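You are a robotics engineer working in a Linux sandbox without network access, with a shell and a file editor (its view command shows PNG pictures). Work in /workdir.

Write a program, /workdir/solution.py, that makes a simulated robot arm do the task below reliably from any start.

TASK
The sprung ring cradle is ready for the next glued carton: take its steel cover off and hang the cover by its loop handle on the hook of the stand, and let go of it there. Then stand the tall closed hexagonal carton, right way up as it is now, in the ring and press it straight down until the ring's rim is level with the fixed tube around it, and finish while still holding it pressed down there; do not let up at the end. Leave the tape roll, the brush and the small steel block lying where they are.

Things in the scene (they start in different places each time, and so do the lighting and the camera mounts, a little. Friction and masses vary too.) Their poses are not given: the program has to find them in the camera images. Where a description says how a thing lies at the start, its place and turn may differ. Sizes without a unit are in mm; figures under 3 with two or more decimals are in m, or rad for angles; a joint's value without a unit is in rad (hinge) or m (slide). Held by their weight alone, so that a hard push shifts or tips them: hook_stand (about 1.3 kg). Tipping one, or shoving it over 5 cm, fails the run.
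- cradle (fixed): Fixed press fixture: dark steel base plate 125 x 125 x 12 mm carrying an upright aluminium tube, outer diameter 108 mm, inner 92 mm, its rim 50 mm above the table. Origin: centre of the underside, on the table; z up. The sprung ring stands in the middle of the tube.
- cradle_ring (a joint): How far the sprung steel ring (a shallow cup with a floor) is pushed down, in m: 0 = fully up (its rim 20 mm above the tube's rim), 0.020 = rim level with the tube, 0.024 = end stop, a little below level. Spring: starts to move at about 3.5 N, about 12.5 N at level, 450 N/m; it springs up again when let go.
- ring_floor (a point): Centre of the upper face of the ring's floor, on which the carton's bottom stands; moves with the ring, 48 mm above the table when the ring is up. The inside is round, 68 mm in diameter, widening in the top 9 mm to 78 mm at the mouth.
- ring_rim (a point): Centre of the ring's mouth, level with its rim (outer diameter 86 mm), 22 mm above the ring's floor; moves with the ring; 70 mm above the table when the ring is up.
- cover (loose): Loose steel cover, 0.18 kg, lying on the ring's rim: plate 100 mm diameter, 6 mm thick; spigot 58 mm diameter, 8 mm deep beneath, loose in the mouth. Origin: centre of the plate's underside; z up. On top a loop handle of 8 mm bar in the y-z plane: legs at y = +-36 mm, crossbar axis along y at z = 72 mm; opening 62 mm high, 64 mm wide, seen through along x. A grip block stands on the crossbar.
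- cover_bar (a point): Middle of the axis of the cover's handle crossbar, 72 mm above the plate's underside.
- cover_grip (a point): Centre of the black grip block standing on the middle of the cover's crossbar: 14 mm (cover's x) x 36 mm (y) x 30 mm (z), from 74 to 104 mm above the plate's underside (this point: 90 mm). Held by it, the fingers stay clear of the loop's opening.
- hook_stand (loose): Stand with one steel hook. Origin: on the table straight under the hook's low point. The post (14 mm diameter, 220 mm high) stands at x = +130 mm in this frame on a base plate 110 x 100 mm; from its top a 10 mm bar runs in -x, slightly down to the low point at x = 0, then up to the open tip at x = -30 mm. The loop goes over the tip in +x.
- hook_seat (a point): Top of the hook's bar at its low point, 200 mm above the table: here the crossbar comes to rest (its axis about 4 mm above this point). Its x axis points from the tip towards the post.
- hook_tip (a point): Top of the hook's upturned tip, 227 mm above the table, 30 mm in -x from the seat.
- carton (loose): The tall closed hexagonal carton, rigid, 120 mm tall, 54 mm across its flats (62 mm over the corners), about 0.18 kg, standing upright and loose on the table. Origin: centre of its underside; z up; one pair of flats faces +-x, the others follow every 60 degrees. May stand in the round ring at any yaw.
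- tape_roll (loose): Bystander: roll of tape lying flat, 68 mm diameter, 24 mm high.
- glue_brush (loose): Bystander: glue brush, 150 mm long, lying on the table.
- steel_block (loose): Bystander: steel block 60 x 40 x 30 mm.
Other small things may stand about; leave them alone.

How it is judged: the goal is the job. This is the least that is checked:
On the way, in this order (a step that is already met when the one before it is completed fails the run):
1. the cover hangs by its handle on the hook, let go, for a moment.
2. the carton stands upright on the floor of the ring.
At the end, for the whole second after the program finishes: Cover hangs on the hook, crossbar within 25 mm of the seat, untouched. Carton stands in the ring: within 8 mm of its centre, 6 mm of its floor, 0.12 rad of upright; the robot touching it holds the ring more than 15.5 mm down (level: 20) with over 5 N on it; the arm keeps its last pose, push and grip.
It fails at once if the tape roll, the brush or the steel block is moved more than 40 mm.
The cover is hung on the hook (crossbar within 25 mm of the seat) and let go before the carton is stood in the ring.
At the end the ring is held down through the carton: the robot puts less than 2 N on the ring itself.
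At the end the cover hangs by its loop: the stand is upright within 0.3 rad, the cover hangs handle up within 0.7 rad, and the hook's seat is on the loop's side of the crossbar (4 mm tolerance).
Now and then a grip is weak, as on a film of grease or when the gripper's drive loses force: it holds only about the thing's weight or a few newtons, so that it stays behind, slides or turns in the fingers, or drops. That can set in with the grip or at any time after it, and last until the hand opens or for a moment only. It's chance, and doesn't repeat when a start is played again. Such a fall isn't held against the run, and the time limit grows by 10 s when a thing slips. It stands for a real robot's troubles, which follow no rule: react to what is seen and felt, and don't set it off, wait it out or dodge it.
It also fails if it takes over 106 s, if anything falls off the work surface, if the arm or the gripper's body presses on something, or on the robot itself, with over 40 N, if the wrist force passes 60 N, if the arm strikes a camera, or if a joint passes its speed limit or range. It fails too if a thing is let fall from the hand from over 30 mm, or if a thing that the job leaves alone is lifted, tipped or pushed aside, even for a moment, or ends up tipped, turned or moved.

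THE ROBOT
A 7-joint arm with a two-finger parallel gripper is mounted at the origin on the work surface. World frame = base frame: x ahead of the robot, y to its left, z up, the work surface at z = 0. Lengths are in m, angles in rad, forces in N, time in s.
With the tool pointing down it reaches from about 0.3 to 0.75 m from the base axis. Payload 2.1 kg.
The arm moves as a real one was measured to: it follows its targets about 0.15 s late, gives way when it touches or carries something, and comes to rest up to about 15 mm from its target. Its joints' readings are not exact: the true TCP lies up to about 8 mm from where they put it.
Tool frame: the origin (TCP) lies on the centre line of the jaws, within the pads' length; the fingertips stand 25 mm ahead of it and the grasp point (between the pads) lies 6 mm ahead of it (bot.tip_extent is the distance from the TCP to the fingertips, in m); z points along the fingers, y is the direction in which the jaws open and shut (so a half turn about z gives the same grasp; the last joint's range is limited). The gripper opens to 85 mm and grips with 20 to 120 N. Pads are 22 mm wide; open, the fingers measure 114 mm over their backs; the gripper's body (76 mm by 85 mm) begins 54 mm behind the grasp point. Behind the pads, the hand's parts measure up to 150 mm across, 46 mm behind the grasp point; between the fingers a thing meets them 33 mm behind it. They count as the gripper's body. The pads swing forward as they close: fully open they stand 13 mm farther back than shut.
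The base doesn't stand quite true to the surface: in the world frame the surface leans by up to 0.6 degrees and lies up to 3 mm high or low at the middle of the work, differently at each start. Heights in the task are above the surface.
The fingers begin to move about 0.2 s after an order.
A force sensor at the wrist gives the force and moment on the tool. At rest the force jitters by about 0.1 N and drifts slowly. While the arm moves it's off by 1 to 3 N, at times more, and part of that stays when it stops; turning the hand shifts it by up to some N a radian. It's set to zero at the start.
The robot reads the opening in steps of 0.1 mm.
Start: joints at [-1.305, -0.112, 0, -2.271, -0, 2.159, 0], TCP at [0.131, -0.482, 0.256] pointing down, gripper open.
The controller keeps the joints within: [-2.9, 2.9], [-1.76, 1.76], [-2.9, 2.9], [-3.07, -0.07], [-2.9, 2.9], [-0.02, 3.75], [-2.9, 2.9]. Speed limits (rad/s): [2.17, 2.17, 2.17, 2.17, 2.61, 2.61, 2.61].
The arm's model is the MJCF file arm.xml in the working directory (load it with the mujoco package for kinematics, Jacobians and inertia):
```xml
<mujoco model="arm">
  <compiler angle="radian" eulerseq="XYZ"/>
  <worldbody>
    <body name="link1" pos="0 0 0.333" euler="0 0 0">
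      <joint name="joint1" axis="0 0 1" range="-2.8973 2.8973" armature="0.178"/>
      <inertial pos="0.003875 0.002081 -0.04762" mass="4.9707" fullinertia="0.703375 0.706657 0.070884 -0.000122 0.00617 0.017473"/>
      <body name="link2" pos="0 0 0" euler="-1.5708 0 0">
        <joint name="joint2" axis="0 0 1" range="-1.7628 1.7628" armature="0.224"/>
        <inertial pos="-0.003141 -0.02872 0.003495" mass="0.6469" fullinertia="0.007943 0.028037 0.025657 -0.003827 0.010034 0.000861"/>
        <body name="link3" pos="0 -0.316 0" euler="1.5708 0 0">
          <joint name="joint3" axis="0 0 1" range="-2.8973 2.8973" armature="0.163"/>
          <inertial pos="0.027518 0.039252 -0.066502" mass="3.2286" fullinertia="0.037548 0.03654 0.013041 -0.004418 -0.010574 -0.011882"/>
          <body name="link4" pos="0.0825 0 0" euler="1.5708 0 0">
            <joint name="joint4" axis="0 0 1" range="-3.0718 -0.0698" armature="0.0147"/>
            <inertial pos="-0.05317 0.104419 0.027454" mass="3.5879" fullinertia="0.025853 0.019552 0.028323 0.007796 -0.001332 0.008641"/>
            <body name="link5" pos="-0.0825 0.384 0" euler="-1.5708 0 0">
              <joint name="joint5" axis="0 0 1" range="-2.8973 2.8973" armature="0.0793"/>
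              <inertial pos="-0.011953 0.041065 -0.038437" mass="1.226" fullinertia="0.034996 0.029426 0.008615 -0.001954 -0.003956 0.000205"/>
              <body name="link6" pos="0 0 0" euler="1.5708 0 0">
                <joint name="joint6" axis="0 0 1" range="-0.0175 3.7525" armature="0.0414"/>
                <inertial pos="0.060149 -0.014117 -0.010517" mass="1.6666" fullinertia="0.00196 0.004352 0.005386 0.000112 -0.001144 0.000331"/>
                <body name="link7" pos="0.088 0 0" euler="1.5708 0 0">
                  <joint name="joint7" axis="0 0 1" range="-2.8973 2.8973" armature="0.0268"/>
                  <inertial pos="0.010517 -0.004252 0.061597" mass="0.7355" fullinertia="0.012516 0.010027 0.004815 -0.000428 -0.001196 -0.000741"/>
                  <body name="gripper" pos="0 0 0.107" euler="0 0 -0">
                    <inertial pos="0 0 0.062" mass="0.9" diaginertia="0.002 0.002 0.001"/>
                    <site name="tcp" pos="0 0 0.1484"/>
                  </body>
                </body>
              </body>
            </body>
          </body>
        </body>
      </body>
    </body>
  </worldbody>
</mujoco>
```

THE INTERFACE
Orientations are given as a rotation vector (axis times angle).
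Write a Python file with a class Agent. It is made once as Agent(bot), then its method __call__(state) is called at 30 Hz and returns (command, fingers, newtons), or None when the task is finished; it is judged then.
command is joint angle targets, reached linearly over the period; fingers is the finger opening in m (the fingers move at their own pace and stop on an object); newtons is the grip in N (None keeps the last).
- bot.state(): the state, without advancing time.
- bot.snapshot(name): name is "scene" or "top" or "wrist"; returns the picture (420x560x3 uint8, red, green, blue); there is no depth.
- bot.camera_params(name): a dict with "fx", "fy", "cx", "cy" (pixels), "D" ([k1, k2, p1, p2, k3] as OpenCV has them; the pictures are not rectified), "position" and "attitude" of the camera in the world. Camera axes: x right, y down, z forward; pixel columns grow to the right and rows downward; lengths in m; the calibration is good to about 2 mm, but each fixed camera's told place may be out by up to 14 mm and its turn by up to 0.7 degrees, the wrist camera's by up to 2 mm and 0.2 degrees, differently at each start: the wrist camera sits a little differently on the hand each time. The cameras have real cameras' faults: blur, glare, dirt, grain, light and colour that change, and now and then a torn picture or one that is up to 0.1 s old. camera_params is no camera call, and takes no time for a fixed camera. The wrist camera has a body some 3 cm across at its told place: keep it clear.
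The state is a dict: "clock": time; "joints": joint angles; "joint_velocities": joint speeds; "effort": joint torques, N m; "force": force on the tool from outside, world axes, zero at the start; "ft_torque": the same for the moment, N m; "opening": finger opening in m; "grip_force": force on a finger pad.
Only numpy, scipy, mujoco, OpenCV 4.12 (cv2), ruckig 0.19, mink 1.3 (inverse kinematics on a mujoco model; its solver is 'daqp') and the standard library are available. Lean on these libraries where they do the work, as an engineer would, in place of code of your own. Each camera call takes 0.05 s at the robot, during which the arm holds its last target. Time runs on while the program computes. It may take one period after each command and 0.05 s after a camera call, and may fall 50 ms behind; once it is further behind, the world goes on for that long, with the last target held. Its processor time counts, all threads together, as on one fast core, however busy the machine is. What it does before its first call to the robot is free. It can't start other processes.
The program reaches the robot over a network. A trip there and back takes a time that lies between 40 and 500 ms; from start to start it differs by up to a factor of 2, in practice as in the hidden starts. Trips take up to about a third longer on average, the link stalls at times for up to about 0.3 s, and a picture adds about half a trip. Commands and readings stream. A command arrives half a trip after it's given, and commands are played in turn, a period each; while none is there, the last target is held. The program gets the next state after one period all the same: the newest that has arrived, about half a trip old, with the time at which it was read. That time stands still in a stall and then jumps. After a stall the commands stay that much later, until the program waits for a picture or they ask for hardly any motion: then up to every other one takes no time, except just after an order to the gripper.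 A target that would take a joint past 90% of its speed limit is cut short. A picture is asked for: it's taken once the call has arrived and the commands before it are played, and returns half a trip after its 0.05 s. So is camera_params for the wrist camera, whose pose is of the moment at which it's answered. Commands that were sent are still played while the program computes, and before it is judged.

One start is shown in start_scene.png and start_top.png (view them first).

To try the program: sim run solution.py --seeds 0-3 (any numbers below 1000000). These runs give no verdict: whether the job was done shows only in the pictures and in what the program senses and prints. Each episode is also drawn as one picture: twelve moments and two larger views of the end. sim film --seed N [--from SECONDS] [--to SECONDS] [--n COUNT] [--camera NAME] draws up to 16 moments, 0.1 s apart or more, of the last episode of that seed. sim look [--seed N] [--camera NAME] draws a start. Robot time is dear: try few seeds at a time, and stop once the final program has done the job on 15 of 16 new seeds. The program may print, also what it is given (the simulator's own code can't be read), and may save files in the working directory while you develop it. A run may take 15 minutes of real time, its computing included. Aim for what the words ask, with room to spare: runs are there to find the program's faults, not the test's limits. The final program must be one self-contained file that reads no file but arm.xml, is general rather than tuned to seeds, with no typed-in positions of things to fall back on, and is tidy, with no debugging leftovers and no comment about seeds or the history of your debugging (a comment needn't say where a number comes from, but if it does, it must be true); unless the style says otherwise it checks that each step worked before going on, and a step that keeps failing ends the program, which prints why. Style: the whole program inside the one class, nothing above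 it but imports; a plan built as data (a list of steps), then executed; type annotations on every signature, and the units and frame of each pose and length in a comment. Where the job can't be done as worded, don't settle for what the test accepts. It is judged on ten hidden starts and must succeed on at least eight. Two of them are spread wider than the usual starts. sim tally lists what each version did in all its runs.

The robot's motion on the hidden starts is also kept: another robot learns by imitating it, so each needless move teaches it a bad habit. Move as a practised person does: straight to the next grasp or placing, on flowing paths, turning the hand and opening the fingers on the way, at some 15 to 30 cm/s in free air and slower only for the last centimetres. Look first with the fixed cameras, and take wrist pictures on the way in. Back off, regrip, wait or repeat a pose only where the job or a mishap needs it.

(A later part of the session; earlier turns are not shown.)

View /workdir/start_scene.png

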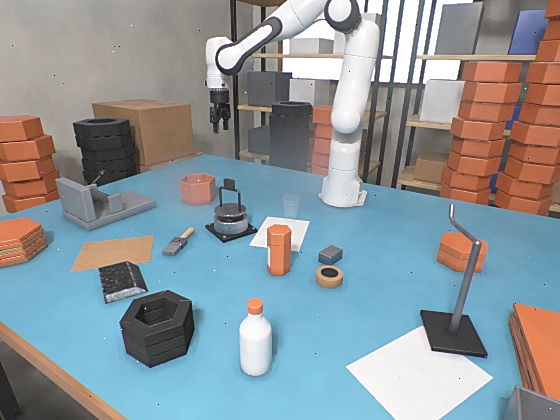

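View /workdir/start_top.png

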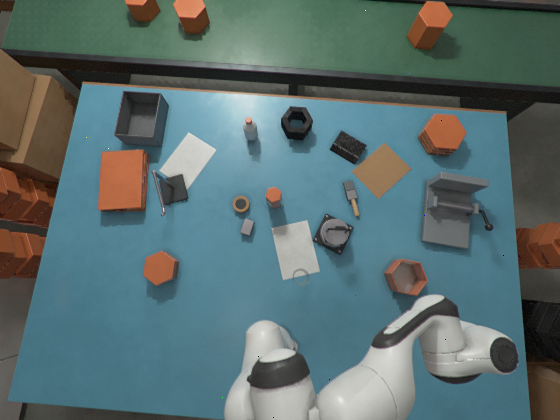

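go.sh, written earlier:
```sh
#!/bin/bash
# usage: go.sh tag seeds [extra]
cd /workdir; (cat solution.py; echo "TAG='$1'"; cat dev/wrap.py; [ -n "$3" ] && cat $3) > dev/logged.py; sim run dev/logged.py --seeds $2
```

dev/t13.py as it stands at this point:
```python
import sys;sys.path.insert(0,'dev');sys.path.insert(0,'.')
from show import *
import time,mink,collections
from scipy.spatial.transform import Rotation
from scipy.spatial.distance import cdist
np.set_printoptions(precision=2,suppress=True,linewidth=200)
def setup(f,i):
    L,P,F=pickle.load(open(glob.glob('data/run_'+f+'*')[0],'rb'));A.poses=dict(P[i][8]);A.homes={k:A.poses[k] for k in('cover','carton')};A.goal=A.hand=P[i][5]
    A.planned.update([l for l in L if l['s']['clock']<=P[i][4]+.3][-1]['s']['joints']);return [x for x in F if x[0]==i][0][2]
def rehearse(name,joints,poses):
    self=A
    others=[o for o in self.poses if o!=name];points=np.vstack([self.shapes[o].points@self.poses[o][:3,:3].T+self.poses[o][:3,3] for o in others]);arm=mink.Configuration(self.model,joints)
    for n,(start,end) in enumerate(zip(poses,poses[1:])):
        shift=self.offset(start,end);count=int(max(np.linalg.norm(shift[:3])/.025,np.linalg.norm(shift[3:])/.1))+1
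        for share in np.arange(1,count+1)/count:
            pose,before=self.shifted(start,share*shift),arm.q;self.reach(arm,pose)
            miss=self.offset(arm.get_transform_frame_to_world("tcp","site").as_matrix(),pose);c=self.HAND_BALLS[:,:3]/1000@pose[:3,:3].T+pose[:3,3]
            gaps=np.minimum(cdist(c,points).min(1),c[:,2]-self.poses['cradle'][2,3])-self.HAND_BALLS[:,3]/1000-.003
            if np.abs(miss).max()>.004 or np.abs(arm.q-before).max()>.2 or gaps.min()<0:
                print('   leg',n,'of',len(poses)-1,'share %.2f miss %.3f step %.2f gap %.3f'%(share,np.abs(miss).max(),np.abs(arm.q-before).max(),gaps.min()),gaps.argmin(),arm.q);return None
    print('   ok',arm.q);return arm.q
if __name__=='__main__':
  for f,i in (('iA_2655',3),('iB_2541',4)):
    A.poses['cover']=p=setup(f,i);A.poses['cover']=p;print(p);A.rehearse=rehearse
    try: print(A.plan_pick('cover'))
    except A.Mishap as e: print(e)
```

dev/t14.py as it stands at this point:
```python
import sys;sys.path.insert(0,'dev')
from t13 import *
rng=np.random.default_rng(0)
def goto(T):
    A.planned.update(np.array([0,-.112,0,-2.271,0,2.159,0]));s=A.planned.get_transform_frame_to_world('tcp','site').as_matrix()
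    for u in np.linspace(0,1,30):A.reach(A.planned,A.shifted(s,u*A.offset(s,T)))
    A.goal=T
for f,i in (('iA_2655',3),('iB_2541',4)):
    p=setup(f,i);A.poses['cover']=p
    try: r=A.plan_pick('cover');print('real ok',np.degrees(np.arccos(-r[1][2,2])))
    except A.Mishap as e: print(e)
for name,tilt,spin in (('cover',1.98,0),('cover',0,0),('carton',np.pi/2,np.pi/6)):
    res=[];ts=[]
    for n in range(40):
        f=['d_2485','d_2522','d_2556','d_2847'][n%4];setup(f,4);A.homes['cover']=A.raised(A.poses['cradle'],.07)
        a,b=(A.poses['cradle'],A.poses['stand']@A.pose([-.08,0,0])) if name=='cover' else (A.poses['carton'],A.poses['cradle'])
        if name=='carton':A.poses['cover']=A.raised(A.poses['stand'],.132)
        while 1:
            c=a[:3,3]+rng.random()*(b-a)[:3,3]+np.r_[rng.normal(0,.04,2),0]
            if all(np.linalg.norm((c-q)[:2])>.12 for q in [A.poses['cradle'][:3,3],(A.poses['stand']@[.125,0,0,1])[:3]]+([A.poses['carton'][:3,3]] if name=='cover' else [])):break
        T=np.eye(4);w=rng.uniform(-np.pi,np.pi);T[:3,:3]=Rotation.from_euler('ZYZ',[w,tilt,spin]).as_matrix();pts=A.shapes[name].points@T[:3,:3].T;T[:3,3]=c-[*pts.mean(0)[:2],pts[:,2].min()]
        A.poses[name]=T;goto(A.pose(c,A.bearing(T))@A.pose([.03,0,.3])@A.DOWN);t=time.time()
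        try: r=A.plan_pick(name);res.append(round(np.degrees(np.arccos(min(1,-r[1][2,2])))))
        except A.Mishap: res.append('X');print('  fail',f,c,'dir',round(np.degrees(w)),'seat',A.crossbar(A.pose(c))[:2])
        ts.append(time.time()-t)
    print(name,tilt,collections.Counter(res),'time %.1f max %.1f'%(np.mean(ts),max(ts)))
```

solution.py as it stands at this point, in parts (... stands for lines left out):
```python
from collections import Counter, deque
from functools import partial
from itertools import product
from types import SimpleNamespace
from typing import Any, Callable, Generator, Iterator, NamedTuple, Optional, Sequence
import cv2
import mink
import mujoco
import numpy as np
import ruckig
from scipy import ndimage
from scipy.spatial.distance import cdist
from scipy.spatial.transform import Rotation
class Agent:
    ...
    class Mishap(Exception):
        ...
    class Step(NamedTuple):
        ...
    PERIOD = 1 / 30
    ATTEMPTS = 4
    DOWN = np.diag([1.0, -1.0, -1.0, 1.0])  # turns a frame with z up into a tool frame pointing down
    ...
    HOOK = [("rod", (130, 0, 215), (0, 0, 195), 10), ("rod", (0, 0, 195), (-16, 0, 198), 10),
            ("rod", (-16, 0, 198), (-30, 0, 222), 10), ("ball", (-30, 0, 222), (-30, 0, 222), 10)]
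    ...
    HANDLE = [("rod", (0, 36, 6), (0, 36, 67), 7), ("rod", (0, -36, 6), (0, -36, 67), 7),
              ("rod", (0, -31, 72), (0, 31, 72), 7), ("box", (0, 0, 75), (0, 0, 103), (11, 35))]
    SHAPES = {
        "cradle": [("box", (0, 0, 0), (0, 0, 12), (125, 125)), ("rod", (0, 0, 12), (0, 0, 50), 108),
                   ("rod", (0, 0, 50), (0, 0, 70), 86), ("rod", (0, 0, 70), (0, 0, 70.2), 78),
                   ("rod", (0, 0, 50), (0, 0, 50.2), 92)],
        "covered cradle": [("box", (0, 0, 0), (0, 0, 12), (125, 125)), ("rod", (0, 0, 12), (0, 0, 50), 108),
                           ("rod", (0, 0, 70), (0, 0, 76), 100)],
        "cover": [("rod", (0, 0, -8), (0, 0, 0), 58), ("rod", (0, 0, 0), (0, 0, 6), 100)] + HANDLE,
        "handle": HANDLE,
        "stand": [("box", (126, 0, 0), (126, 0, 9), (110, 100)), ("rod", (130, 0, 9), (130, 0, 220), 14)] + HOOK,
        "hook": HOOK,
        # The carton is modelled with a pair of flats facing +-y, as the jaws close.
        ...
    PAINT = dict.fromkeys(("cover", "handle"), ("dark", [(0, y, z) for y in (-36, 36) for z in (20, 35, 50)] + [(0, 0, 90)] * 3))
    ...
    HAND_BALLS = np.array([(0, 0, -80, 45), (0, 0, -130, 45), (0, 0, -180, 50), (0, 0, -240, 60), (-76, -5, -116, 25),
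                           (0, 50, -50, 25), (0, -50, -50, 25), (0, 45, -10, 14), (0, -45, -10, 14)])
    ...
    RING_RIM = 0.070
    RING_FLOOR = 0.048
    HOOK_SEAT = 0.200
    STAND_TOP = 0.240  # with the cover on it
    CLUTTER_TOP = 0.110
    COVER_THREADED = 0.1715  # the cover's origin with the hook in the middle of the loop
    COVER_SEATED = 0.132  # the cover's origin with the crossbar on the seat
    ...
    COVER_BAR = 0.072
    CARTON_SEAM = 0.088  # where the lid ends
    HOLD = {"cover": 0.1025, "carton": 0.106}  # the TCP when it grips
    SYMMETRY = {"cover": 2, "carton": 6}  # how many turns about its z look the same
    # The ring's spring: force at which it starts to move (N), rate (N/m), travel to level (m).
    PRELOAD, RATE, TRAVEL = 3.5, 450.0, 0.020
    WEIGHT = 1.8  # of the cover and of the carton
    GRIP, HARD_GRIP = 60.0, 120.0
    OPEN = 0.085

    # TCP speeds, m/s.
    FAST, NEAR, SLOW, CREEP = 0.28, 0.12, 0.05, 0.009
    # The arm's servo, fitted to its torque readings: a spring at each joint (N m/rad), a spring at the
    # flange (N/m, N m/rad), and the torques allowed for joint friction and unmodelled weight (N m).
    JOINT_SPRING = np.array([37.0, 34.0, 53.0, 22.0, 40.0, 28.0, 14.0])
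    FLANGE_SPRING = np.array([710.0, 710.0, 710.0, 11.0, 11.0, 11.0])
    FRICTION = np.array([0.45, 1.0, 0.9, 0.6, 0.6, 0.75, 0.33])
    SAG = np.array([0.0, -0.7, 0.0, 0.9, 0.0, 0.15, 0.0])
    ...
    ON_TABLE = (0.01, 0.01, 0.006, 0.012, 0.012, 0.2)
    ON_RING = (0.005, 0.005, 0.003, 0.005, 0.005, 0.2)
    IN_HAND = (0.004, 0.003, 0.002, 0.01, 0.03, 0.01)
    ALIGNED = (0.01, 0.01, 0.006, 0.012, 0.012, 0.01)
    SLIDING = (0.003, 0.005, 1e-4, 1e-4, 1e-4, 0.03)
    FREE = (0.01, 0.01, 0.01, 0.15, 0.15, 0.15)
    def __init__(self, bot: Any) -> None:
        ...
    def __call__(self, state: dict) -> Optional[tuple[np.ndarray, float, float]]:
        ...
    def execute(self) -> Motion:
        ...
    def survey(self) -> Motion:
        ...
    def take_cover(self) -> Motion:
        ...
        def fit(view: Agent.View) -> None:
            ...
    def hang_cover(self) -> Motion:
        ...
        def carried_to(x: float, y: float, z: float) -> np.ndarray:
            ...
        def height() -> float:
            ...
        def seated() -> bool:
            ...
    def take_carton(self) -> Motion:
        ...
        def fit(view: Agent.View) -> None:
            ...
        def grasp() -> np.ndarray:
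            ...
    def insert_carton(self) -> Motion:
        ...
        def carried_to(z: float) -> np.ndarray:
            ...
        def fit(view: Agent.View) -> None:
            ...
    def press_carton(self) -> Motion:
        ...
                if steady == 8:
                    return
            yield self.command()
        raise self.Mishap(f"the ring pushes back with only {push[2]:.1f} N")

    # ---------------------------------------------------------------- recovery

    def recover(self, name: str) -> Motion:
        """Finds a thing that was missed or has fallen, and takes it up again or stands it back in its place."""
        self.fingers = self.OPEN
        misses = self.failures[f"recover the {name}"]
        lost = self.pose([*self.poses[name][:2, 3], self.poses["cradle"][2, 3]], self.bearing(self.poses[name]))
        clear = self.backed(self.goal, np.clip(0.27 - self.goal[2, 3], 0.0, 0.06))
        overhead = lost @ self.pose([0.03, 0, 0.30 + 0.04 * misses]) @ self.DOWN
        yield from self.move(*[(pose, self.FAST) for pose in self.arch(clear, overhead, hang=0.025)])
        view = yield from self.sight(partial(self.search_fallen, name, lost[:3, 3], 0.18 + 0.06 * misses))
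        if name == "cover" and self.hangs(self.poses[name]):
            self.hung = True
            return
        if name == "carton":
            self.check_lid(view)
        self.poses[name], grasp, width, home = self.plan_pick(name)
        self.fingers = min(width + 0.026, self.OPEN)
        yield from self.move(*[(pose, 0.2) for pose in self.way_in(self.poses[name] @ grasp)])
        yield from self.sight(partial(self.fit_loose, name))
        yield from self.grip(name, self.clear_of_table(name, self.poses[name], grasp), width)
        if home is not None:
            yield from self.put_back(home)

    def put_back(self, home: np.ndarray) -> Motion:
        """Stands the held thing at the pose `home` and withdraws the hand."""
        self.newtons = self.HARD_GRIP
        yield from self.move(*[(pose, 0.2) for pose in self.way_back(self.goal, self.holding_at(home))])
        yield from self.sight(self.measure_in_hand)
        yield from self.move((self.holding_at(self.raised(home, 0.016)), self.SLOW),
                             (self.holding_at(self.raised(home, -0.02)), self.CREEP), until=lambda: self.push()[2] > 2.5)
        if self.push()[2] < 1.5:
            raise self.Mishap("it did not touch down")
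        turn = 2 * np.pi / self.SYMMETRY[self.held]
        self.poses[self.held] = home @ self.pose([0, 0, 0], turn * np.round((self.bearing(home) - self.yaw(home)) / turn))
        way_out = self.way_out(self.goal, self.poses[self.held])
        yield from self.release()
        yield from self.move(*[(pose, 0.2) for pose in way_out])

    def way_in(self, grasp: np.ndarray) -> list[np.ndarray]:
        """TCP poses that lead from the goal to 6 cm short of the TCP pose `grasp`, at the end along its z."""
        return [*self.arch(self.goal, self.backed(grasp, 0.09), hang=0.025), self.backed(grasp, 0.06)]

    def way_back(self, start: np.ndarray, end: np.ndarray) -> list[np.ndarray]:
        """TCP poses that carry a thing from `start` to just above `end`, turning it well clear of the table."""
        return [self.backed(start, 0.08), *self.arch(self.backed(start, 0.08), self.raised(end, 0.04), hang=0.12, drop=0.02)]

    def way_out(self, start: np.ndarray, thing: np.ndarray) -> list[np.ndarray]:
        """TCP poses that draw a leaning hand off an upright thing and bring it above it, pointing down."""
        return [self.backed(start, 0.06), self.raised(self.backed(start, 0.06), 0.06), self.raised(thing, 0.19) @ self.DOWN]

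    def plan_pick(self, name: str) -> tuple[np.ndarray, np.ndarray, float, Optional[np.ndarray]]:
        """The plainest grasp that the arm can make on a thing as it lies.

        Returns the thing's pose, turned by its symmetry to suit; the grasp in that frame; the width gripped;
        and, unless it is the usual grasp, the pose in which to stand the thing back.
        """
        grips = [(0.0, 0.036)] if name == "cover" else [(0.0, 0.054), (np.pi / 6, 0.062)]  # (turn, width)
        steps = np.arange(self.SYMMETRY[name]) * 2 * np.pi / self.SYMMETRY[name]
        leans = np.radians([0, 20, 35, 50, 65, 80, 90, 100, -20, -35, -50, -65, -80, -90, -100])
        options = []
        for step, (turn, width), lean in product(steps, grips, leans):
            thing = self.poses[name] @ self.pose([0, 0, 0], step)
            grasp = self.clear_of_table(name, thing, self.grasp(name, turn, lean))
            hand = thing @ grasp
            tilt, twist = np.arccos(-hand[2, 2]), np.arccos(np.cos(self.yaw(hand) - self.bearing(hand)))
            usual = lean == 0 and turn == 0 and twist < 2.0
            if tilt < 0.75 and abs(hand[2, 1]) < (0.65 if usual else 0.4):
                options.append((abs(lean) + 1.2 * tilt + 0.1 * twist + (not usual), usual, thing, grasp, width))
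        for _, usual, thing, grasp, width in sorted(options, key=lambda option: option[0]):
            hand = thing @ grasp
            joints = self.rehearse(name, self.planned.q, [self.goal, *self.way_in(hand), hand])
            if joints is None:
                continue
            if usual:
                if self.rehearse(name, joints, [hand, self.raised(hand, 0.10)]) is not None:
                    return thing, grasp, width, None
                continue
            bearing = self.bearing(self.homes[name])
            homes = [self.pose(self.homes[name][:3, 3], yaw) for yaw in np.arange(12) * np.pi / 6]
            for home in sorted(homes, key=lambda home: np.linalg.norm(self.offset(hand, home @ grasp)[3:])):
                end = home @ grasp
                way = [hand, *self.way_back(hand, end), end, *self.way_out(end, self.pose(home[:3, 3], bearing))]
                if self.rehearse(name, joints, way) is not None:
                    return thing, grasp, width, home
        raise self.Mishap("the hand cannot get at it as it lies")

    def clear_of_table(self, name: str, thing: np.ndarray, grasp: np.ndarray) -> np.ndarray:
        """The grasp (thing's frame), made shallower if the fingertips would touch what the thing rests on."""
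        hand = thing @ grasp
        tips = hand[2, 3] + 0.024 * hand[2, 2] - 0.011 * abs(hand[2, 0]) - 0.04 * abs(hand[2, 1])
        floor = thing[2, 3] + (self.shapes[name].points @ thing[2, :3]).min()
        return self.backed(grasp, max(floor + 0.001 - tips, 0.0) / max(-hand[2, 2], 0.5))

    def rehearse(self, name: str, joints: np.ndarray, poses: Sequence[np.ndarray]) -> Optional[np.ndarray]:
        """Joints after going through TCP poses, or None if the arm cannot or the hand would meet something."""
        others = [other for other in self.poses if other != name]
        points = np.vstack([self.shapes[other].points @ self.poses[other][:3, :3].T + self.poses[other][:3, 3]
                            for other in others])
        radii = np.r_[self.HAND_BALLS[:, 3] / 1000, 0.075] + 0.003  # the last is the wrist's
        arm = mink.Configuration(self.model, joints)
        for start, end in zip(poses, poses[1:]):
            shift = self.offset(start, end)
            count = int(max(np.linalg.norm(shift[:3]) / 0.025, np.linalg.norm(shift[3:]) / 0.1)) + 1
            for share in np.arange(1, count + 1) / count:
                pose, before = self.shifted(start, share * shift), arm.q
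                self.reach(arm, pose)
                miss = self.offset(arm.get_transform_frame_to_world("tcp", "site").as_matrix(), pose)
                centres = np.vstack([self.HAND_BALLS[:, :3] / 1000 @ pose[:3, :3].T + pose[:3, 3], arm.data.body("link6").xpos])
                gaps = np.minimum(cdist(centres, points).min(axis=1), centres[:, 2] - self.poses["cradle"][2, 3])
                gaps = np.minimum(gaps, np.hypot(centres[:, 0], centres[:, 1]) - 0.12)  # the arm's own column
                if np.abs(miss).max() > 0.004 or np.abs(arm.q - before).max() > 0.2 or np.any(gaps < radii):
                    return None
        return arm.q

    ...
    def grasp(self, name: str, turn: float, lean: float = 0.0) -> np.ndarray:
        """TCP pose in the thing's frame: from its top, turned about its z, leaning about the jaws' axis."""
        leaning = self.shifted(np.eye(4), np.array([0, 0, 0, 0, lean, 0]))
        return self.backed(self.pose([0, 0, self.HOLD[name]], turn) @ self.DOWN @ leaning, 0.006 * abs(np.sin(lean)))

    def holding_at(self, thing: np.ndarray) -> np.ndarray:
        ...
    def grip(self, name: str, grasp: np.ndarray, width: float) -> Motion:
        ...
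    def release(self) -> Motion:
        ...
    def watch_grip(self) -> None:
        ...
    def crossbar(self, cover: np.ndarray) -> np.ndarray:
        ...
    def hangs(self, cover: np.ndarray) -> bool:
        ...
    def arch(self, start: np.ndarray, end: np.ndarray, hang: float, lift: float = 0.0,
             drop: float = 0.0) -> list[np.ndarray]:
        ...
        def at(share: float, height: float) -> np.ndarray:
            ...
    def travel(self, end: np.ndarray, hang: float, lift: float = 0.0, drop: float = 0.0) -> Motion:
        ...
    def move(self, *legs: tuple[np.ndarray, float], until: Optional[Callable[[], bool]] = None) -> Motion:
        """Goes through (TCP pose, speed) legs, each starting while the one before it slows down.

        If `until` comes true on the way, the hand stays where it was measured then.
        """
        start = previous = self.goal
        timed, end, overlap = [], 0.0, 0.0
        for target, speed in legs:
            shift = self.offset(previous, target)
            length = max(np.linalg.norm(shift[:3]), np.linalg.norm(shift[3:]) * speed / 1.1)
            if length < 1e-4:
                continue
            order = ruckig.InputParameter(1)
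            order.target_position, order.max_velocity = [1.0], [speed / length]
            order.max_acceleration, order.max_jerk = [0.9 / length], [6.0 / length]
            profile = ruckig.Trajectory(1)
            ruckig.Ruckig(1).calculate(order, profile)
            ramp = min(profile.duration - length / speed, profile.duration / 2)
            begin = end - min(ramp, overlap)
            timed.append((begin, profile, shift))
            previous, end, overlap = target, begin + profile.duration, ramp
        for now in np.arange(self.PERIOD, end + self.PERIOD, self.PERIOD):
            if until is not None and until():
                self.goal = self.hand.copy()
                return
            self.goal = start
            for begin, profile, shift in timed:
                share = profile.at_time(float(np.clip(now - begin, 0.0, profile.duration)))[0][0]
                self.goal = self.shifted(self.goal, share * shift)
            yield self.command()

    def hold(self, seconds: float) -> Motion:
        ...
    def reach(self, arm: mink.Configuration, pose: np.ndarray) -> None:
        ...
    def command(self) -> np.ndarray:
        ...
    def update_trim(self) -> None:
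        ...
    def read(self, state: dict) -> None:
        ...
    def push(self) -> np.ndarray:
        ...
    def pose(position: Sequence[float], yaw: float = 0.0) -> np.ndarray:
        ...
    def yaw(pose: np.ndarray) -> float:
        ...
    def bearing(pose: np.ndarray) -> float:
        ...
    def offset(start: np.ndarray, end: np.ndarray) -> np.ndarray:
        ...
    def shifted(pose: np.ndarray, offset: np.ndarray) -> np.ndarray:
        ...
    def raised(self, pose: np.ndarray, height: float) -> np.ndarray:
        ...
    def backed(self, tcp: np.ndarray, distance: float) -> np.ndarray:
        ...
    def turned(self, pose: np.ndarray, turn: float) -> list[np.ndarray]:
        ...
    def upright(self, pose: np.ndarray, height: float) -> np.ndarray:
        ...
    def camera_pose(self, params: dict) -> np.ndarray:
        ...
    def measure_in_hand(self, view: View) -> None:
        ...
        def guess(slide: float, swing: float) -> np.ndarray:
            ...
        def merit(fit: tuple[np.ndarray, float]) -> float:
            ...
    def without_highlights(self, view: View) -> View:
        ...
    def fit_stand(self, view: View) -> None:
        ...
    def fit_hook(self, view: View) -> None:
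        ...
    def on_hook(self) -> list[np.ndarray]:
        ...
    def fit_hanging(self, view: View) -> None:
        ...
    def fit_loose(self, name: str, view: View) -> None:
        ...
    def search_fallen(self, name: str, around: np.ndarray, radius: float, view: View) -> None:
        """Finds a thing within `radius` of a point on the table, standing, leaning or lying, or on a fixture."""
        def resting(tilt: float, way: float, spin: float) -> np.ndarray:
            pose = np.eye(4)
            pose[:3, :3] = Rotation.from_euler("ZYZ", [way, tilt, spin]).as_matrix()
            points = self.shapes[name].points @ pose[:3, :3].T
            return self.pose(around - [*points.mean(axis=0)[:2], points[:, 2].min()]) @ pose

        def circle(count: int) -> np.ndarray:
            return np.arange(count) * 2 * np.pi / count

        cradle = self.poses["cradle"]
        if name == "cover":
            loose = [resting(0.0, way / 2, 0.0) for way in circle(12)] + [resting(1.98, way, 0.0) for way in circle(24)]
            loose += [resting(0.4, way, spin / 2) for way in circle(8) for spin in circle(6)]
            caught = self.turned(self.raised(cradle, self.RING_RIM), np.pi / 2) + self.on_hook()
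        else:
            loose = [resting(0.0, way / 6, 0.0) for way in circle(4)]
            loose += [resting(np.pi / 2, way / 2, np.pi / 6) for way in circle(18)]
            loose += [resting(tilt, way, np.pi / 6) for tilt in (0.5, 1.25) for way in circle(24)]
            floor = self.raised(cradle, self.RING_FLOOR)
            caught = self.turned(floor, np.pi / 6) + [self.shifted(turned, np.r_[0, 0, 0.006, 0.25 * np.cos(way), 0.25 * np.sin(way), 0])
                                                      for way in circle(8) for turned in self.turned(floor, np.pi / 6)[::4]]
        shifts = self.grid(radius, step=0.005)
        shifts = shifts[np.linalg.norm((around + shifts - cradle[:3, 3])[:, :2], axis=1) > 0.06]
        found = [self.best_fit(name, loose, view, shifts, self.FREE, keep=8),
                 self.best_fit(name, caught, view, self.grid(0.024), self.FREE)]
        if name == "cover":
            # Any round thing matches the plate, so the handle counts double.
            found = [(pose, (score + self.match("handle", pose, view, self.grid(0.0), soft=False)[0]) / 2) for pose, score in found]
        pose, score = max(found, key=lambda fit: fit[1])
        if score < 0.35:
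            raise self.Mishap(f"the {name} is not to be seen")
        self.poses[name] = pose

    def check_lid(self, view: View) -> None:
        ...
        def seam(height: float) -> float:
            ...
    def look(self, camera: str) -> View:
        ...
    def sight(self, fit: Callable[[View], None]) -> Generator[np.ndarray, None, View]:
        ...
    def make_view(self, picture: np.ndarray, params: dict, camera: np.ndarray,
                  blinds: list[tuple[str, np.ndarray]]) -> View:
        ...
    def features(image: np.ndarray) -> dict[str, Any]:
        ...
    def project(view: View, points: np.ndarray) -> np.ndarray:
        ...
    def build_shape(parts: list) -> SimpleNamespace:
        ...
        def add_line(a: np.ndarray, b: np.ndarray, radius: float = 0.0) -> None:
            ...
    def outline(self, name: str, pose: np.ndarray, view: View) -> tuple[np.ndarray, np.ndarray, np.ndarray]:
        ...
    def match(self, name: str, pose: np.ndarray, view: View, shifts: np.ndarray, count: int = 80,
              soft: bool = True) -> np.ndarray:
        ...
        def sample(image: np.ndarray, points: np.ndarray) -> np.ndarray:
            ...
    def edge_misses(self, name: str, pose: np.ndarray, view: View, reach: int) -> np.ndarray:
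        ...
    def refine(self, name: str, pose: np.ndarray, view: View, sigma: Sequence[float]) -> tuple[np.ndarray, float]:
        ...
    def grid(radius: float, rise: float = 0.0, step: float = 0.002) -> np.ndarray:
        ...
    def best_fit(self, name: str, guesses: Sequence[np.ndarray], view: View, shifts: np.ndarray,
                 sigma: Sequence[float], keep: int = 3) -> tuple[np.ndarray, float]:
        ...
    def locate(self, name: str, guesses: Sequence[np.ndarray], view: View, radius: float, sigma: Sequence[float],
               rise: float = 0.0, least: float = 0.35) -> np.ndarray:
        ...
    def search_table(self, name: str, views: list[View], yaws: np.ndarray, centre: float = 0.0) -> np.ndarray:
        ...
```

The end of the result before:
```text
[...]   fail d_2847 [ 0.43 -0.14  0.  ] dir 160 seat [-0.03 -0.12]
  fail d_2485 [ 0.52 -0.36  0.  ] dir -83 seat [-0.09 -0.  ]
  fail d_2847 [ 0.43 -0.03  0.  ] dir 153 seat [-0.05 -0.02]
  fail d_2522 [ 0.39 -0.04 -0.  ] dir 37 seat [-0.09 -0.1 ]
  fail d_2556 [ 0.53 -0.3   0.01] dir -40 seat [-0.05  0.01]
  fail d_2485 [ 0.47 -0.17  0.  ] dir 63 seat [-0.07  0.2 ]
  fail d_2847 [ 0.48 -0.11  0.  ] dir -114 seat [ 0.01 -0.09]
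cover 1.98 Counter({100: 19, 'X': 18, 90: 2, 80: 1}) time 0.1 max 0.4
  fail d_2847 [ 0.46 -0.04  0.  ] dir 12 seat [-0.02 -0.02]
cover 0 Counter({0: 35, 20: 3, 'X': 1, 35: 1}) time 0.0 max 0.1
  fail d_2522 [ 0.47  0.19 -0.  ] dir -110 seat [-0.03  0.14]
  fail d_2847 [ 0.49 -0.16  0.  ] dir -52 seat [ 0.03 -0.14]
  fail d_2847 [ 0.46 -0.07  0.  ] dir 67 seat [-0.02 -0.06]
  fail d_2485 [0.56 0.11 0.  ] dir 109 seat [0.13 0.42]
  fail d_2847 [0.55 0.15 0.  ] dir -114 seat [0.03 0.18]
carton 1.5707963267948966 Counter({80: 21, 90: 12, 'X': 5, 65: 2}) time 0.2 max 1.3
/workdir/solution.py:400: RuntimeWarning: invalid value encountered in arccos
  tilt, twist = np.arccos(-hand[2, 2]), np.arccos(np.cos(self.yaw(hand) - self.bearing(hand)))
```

```bash
cd /workdir; sed -i 's/tilt, twist = np.arccos(-hand\[2, 2\]),/tilt, twist = np.arccos(min(-hand[2, 2], 1.0)),/' solution.py; sed -i "s/c=self.HAND_BALLS\[:,:3\]\/1000@pose\[:3,:3\].T+pose\[:3,3\]/c=np.vstack([self.HAND_BALLS[:,:3]\/1000@pose[:3,:3].T+pose[:3,3],arm.data.body('link6').xpos])/; s/-self.HAND_BALLS\[:,3\]\/1000-.003/-np.r_[self.HAND_BALLS[:,3]\/1000,.075]-.003/" dev/t13.py; python dev/t13.py | cut -c1-120 | head -120
```

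```text
[[ 0.38 -0.23 -0.89  0.4 ]
 [-0.12 -0.97  0.2  -0.14]
 [-0.92  0.03 -0.4   0.05]
 [ 0.    0.    0.    1.  ]]
   leg 1 of 5 share 0.82 miss 0.022 step 0.40 gap 0.157 8 [-0.   -0.56 -0.4  -2.99 -0.41  2.6   0.2 ]
   leg 1 of 5 share 0.67 miss 0.017 step 0.27 gap 0.182 8 [-0.09 -0.62 -0.25 -2.99 -0.28  2.63  0.13]
   leg 1 of 5 share 0.58 miss 0.023 step 0.54 gap 0.195 8 [ 0.08 -0.66 -0.46 -2.99 -0.55  2.65  0.32]
   leg 1 of 5 share 0.81 miss 0.004 step 0.35 gap 0.158 8 [ 0.14 -0.64 -0.54 -2.99 -0.71  2.53 -2.09]
   leg 1 of 5 share 0.68 miss 0.003 step 0.39 gap 0.174 8 [ 0.14 -0.68 -0.45 -2.99 -0.84  2.51 -1.5 ]
   leg 1 of 5 share 0.61 miss 0.005 step 0.43 gap 0.180 8 [ 0.26 -0.73 -0.49 -2.99 -1.06  2.41 -1.06]
the hand cannot get at it as it lies
[[ 0.36  0.5  -0.79  0.5 ]
 [ 0.19 -0.86 -0.47  0.22]
 [-0.92  0.02 -0.4   0.05]
 [ 0.    0.    0.    1.  ]]
   leg 6 of 7 share 1.00 miss 0.002 step 0.44 gap 0.020 8 [ 0.54  0.24  0.01 -2.68  0.82  3.17 -0.81]
   leg 3 of 7 share 1.00 miss 0.002 step 0.33 gap 0.124 8 [ 0.5  -0.24  0.   -2.98  0.59  3.15 -0.62]
   leg 3 of 7 share 0.57 miss 0.003 step 0.34 gap 0.158 8 [ 0.38 -0.46  0.12 -2.99  0.51  3.03 -0.53]
   leg 3 of 7 share 0.57 miss 0.001 step 0.24 gap 0.118 5 [ 0.68 -0.34 -0.3  -2.73 -0.24  2.63 -2.82]
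   leg 4 of 7 share 1.00 miss 0.014 step 0.89 gap 0.103 7 [ 0.67 -0.1  -0.01 -2.83  1.47  3.2   1.78]
   leg 3 of 7 share 0.70 miss 0.000 step 0.27 gap 0.166 7 [ 0.58 -0.39 -0.   -2.94  1.29  3.1   1.61]
the hand cannot get at it as it lies
```

```bash
cd /workdir; python - <<'E'
exec(open('dev/ed.py').read())
between('    def recover(','    def way_in','''    def recover(self, name: str) -> Motion:
        """Finds a thing that was missed or has fallen and takes it up, first standing it upright if need be."""
        for _ in range(3):
            self.fingers = self.OPEN
            misses = self.failures[f"recover the {name}"]
            lost = self.pose([*self.poses[name][:2, 3], self.poses["cradle"][2, 3]], self.bearing(self.poses[name]))
            clear = self.backed(self.goal, np.clip(0.27 - self.goal[2, 3], 0.0, 0.06))
            overhead = self.overhead(lost, 0.04 * misses)
            yield from self.move(*[(pose, 0.2) for pose in self.arch(clear, overhead, hang=0.025)])
            view = yield from self.sight(partial(self.search_fallen, name, lost[:3, 3], 0.18 + 0.06 * misses))
            if name == "cover" and self.hangs(self.poses[name]):
                self.hung = True
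                return
            if name == "carton":
                self.check_lid(view)
            self.poses[name], grasp, width, place = self.plan_pick(name)
            self.fingers = min(width + 0.026, self.OPEN)
            yield from self.move(*[(pose, self.CAREFUL) for pose in self.way_in(self.poses[name] @ grasp)])
            yield from self.sight(partial(self.fit_loose, name))
            yield from self.grip(name, self.clear_of_table(name, self.poses[name], grasp), width)
            if place is None:
                return
            yield from self.put_down(place)
        raise self.Mishap("it will not stand upright")

    def put_down(self, place: np.ndarray) -> Motion:
        """Sets the held thing down at the pose `place`, lets go and withdraws the hand."""
        self.newtons = self.HARD_GRIP
        yield from self.move(*[(pose, self.CAREFUL) for pose in self.way_across(self.goal, self.holding_at(place))])
        yield from self.sight(self.measure_in_hand)
        self.poses[self.held] = place
        yield from self.move((self.holding_at(self.raised(place, 0.016)), self.SLOW),
                             (self.holding_at(self.raised(place, -0.025)), self.CREEP), until=lambda: self.push()[2] > 2.5)
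        if self.push()[2] < 1.5:
            raise self.Mishap("it did not touch down")
        yield from self.release()
        yield from self.move(*[(pose, self.NEAR) for pose in self.way_out(self.goal, place)])

    def overhead(self, thing: np.ndarray, extra: float = 0.0) -> np.ndarray:
        """TCP pose from which the wrist camera overlooks the table around a thing."""
        return self.pose([*thing[:2, 3], 0.30 + extra], self.bearing(thing)) @ self.pose([0.03, 0, 0]) @ self.DOWN

''')
between('    def way_back','    def plan_pick','''    def way_across(self, start: np.ndarray, end: np.ndarray) -> list[np.ndarray]:
        """TCP poses that carry a thing from `start` to just above `end`, turning it well clear of the table."""
        return self.arch(self.backed(start, 0.06), self.raised(end, 0.04), hang=0.08)

    def way_out(self, start: np.ndarray, thing: np.ndarray) -> list[np.ndarray]:
        """TCP poses that draw a leaning hand off a thing and bring it overhead."""
        return [self.backed(start, 0.05), self.raised(self.backed(start, 0.08), 0.06), self.overhead(thing)]

''')
rep('''        and, unless it is the usual grasp, the pose in which to stand the thing back.''','''        and, unless it is the usual grasp, the pose in which to set the thing down for a better one.''')
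rep('leans = np.radians([0, 20, 35, 50, 65, 80, 90, 100, -20, -35, -50, -65, -80, -90, -100])','leans = np.radians([0, *range(20, 126, 15), *range(-20, -126, -15)])')
between('''            bearing = self.bearing(self.homes[name])''','''        raise self.Mishap("the hand cannot get''','''            for place in self.places(name, thing, grasp):
                end = place @ grasp
                if self.rehearse(name, joints, [hand, *self.way_across(hand, end), end, *self.way_out(end, place)]) is not None:
                    return thing, grasp, width, place
''')
rep('''    def clear_of_table''','''    def places(self, name: str, thing: np.ndarray, grasp: np.ndarray) -> list[np.ndarray]:
        """Poses in which to set down a thing held by `grasp`, best first: on the spot where it lies, or its first one.

        The cover rights itself from a good tilt, which spares the hand part of the turn.
        """
        yaws = np.arange(12) * np.pi / 6
        places = [self.pose(self.homes[name][:3, 3], yaw) for yaw in yaws]
        if thing[2, 2] < 0.5:
            lean = np.arctan2(-grasp[0, 2], -grasp[2, 2])
            tilt = -np.sign(lean) * np.clip(abs(lean) - 1.15, 0.0, 0.85) if name == "cover" else 0.0
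            middle = thing @ [0, 0, 0.05, 1]
            places += [self.resting(name, np.r_[middle[:2], self.poses["cradle"][2, 3]], yaw, tilt, 0.0) for yaw in yaws]
        return sorted(places, key=lambda place: np.linalg.norm(self.offset(thing, place) * [3, 3, 3, 1, 1, 1]))

    def resting(self, name: str, spot: np.ndarray, way: float, tilt: float, spin: float) -> np.ndarray:
        """Pose of a thing that rests on the table about `spot`, turned by Euler angles about z, y and z."""
        pose = np.eye(4)
        pose[:3, :3] = Rotation.from_euler("ZYZ", [way, tilt, spin]).as_matrix()
        points = self.shapes[name].points @ pose[:3, :3].T
        return self.pose(spot - [*points.mean(axis=0)[:2], points[:, 2].min()]) @ pose

    def clear_of_table''')
between('        def resting(tilt','        def circle','''        def resting(tilt: float, way: float, spin: float) -> np.ndarray:
            return self.resting(name, around, way, tilt, spin)

''')
rep('np.abs(arm.q - before).max() > 0.2','np.abs(arm.q - before).max() > 0.3')
rep('np.linalg.norm(shift[3:]) * speed / 1.1)','np.linalg.norm(shift[3:]) / 4)')
rep('''    # TCP speeds, m/s.
    FAST, NEAR, SLOW, CREEP = 0.28, 0.12, 0.05, 0.009''' if '0.009\n' in s else '''    # TCP speeds, m/s.
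    FAST, NEAR, SLOW, CREEP = 0.28, 0.12, 0.05, 0.008''','''    # TCP speeds, m/s; the hand turns at up to 4 rad for each m of these.
    FAST, CAREFUL, NEAR, SLOW, CREEP = 0.28, 0.15, 0.12, 0.05, 0.009''')
save()
E
sed -i "s/res.append(round(np.degrees(np.arccos(min(1,-r\[1\]\[2,2\])))))/res.append((round(np.degrees(np.arccos(min(1,-r[1][2,2])))),None if r[3] is None else round(np.degrees(np.arccos(min(1,r[3][2,2]))))))/" dev/t14.py; OMP_NUM_THREADS=1 python dev/t14.py
```

```text
real ok 125.00000000000001
real ok 110.0
  fail d_2485 [ 0.59 -0.15  0.  ] dir 157 seat [0.05 0.17]
  fail d_2522 [ 0.4   0.04 -0.  ] dir -28 seat [-0.09 -0.02]
  fail d_2522 [ 0.42 -0.02 -0.  ] dir 44 seat [-0.07 -0.08]
  fail d_2485 [ 0.58 -0.34  0.  ] dir 0 seat [-0.03 -0.  ]
  fail d_2522 [ 0.45  0.05 -0.  ] dir -1 seat [-0.04 -0.01]
  fail d_2847 [ 0.46 -0.07  0.  ] dir 14 seat [-0.02 -0.05]
  fail d_2847 [ 0.39 -0.17  0.  ] dir -76 seat [-0.06 -0.17]
  fail d_2485 [ 0.59 -0.29  0.  ] dir 34 seat [0.   0.04]
  fail d_2556 [ 0.53 -0.3   0.01] dir -40 seat [-0.05  0.01]
cover 1.98 Counter({(110, 44): 19, 'X': 9, (110, 0): 5, (95, 29): 3, (125, 49): 3, (80, 14): 1}) time 0.2 max 0.5
  fail d_2847 [ 0.46 -0.04  0.  ] dir 12 seat [-0.02 -0.02]
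  fail d_2847 [ 0.47 -0.05  0.  ] dir -47 seat [-0.01 -0.04]
cover 0 Counter({(0, None): 37, 'X': 2, (20, 0): 1}) time 0.0 max 0.2
  fail d_2522 [ 0.47  0.19 -0.  ] dir -110 seat [-0.03  0.14]
  fail d_2847 [ 0.49 -0.16  0.  ] dir -52 seat [ 0.03 -0.14]
  fail d_2847 [ 0.46 -0.07  0.  ] dir 67 seat [-0.02 -0.06]
  fail d_2847 [ 0.41 -0.15  0.  ] dir 37 seat [-0.05 -0.14]
carton 1.5707963267948966 Counter({(80, 0): 33, 'X': 4, (50, 0): 1, (65, 0): 1, (95, 0): 1}) time 0.3 max 3.1
```

```bash
cd /workdir; python - <<'E'
exec(open('dev/ed.py').read())
rep('options.append((abs(lean) + 1.2 * tilt + 0.1 * twist + (not usual), usual','options.append((lean ** 2 + 3.5 * tilt ** 2 + 0.1 * twist + 2 * (not usual), usual')
rep('''        return self.backed(self.pose([0, 0, self.HOLD[name]], turn) @ self.DOWN @ leaning, 0.006 * abs(np.sin(lean)))''','''        # From the side, the pads aim lower on the cover's block, and keep the carton's corner off the palm.
        lower, back = np.abs(np.sin(lean)) * np.array([0.009, 0.0] if name == "cover" else [0.0, 0.006])
        return self.backed(self.pose([0, 0, self.HOLD[name] - lower], turn) @ self.DOWN @ leaning, back)''')
save()
E
dev/go.sh iA 0 dev/f_A.py; dev/go.sh iB 2 dev/f_B.py
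```

```text
seed 0: ran (82.93 s, 5.01 s of it while the program computed)
  peaks (forces smoothed over 0.04 s; joint_speed as a share of its limit): {'wrist_N': 26.72, 'joint_speed': 0.9}
  printed:
      0.0 #1 cover 0.59 [-11  -8   0   0   0 644] z 70.1 tilt 0.00
      5.5 #2 covered cradle 0.63 [ 9 -4  1 -7 -5 13] z 1.1 tilt 0.01
      5.5 #2 handle 0.71 [ 1  1  2 -3  2  7] z 73.4 tilt 0.00
      INJECT drop cover 8.6
    9.6 s: could not hang the cover: the cover slipped out of the fingers
      11.4 #3 cover 0.60 [  -41   -53    31 -1799  -507  1646] z 51.1 tilt 1.98
      11.4 #3 cover 0.32 [    8     4    -8  -115    10 -1076] z 62.6 tilt 0.11
      hangs? [ -55.9 -473.3 -182.7]
      pick: lean 1.92 hand tilt 0.07 yaw -0.20 0.036 [-9.1  0.  -4.1]
      15.5 #4 cover 0.72 [  -1    9    6   19 -101   22] z 57.4 tilt 2.08
      22.1 #5 cover 0.84 [ -3   2  -2   3 -20   4] z 59.4 tilt 0.80
      22.1 #5 cover 0.88 [ -2   2  -2   3 -62   3] z 59.8 tilt 0.85
      release: bar [ -65.8 -478.6 -111.8] stand z 1.1 push [0.5 0.2 2.8]
      29.5 #6 cover 0.72 [  -2   10   -5  241 -325 -371] z 15.5 tilt 0.02
      29.5 #6 cover 0.92 [    4    11     1    69   -35 -2669] z 72.1 tilt 0.06
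      hangs? [ -27.6 -467.5 -117.6]
      pick: lean 0.00 hand tilt 0.02 yaw 0.41 0.036 None
      32.5 #7 cover 0.67 [  1   3  -4 -30   3  -1] z 11.4 tilt 0.02
      37.2 #8 cover 0.68 [ 0  0  0 -2 -1  1] z 173.6 tilt 0.01
      37.2 #8 cover 0.72 [  1   0   3  -6 -22   1] z 176.3 tilt 0.03
      37.2 #8 stand 0.71 [  3   0   4  -5 -10   8] z 5.5 tilt 0.01
      40.2 #9 cover 0.67 [ 0  0 -1  2 10  0] z 174.5 tilt 0.01
      40.2 #9 cover 0.68 [  2  -1   4 -13 -44   1] z 179.4 tilt 0.04
      40.2 #9 hook 0.53 [-1 -1  0  0  0 15] z 3.3 tilt 0.00
      stand z 3.3
      release: bar [ 3.4 -0.  -0. ] stand z 9.2 push [-0.7 -0.3  2.2]
      43.4 #10 cover 0.54 [ 5 -2 -1  5 -7  8] z 139.9 tilt 0.01
      hangs? [ 4.6 -1.1 -1.4]
      46.5 #11 carton 0.76 [  2   2   4 -10 -13  50] z 5.2 tilt 0.02
      INJECT drop carton 49.5
    50.5 s: could not stand the carton in the ring: the carton slipped out of the fingers
      52.3 #12 carton 0.77 [  -49    82    18   138 -1051  -221] z 32.1 tilt 1.56
      52.3 #12 carton 0.50 [  -8   -4   -2 -131 -133  823] z 52.7 tilt 0.25
      pick: lean 1.13 hand tilt 0.42 yaw 0.02 0.062 [-7.8 -4.5 -4.2]
      56.2 #13 carton 0.79 [ 5  9 -1 -6  8  6] z 31.0 tilt 1.55
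      63.2 #14 carton 0.87 [-3 -1 -2  9  2  0] z 34.8 tilt 0.02
      63.2 #14 carton 0.87 [-4 -1 -3  6  5  0] z 34.5 tilt 0.02
      71.3 #15 carton 0.86 [ -24   -4   -9 -666   76 2261] z 4.9 tilt 0.03
      71.3 #15 carton 0.36 [  -3   24    2 -164 -351  637] z 57.4 tilt 0.26
      pick: lean 0.00 hand tilt 0.03 yaw -0.02 0.054 None
      73.9 #16 carton 0.81 [ -2   2   0 -15  32  15] z 4.4 tilt 0.02
      78.3 #17 carton 0.74 [-1  0  0  1 -1  0] z 100.6 tilt 0.01
      78.3 #17 carton 0.75 [ 0  0 -3  0  4  2] z 97.8 tilt 0.01
      78.3 #17 cradle 0.84 [  1   0   4 -11   4   0] z 2.8 tilt 0.01
    Done: the cover hangs on the hook and the carton holds the ring down.
      end: push [-0.4  1.3 13.8] depth 24.2 lag 15 grip 66
    data/run_iA_2655_0124.pkl
seed 0 drawn, picture: /workdir/pics/film_28_0.png
1 run
seed 2: ran (40.63 s, 12.31 s of it while the program computed)
  peaks (forces smoothed over 0.04 s; joint_speed as a share of its limit): {'wrist_N': 3.87, 'joint_speed': 0.46}
  printed:
      0.0 #1 cover 0.65 [ 3 10 -2  0  0 72] z 68.3 tilt 0.00
      6.7 #2 covered cradle 0.73 [ -1 -15   2  -7  -8   9] z 2.2 tilt 0.01
      6.7 #2 handle 0.66 [-1  1 -1 -2  1 45] z 71.0 tilt 0.00
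      11.2 #3 cover 0.72 [-1  0  0  0 -1 -1] z 176.5 tilt 0.02
      11.2 #3 cover 0.74 [-2  0 -5 20 30  0] z 170.9 tilt 0.05
      11.2 #3 stand 0.68 [ 7  8  1  8 -4  2] z 3.4 tilt 0.01
      INJECT drop cover 12.6
    13.5 s: could not hang the cover: the cover slipped out of the fingers
      16.3 #4 cover 0.39 [-182   80   -1  787   18  864] z 21.1 tilt 0.41
      16.3 #4 cover 0.26 [ -10   18   -7    8  -81 -528] z 65.0 tilt 0.08
      hangs? [-186.7  -59.1 -119.5]
      pick: lean 0.00 hand tilt 0.41 yaw 1.71 0.036 None
      21.1 #5 cover 0.08 [ -9   1 -12 -72  73 205] z 9.3 tilt 0.43
      21.8 #6 cover 0.07 [ -9   1  -8 -49  87 205] z 12.6 tilt 0.45
    21.8 s: could not recover the cover: the cover is not seen where it should be
      25.0 #7 cover 0.43 [ 210   93    5  507 -124 -630] z 26.4 tilt 0.39
      25.0 #7 cover 0.58 [ -11   10   -1 -120   31  -92] z 71.4 tilt 0.12
      26.7 #8 cover 0.43 [ 213   93    0  659 -238 -273] z 22.1 tilt 0.42
      26.7 #8 cover 0.59 [  -9   11   -1 -117   36 -234] z 71.2 tilt 0.12
    26.7 s: could not recover the cover: the cover is not to be seen
      28.9 #9 cover 0.37 [ 286 -139    3  591   14  349] z 25.1 tilt 0.35
      28.9 #9 cover 0.36 [  -6   16    0   -9  -19 -613] z 72.5 tilt 0.02
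      31.0 #10 cover 0.38 [ 304 -150   -6  346 -280  331] z 15.6 tilt 0.05
      31.0 #10 cover 0.37 [ -14   20    0   13   13 -768] z 72.1 tilt 0.02
    31.0 s: could not recover the cover: the cover is not to be seen
      33.7 #11 cover 0.46 [331  47  -1 511 185 691] z 21.0 tilt 0.36
      33.7 #11 cover 0.28 [ -13   18    0  -21   38 -681] z 71.9 tilt 0.04
      36.6 #12 cover 0.47 [332  48   0 509 192 691] z 21.5 tilt 0.37
      36.6 #12 cover 0.25 [ -12   17   -2  -35   39 -644] z 70.2 tilt 0.05
    36.6 s: could not recover the cover: the cover is not to be seen
    Giving up: 'recover the cover' failed 4 times.
      end: push [0. 0. 0.] depth -267.6 lag 13 grip 0
    data/run_iB_2541_0123.pkl
seed 2 drawn, picture: /workdir/pics/film_29_2.png
1 run
```

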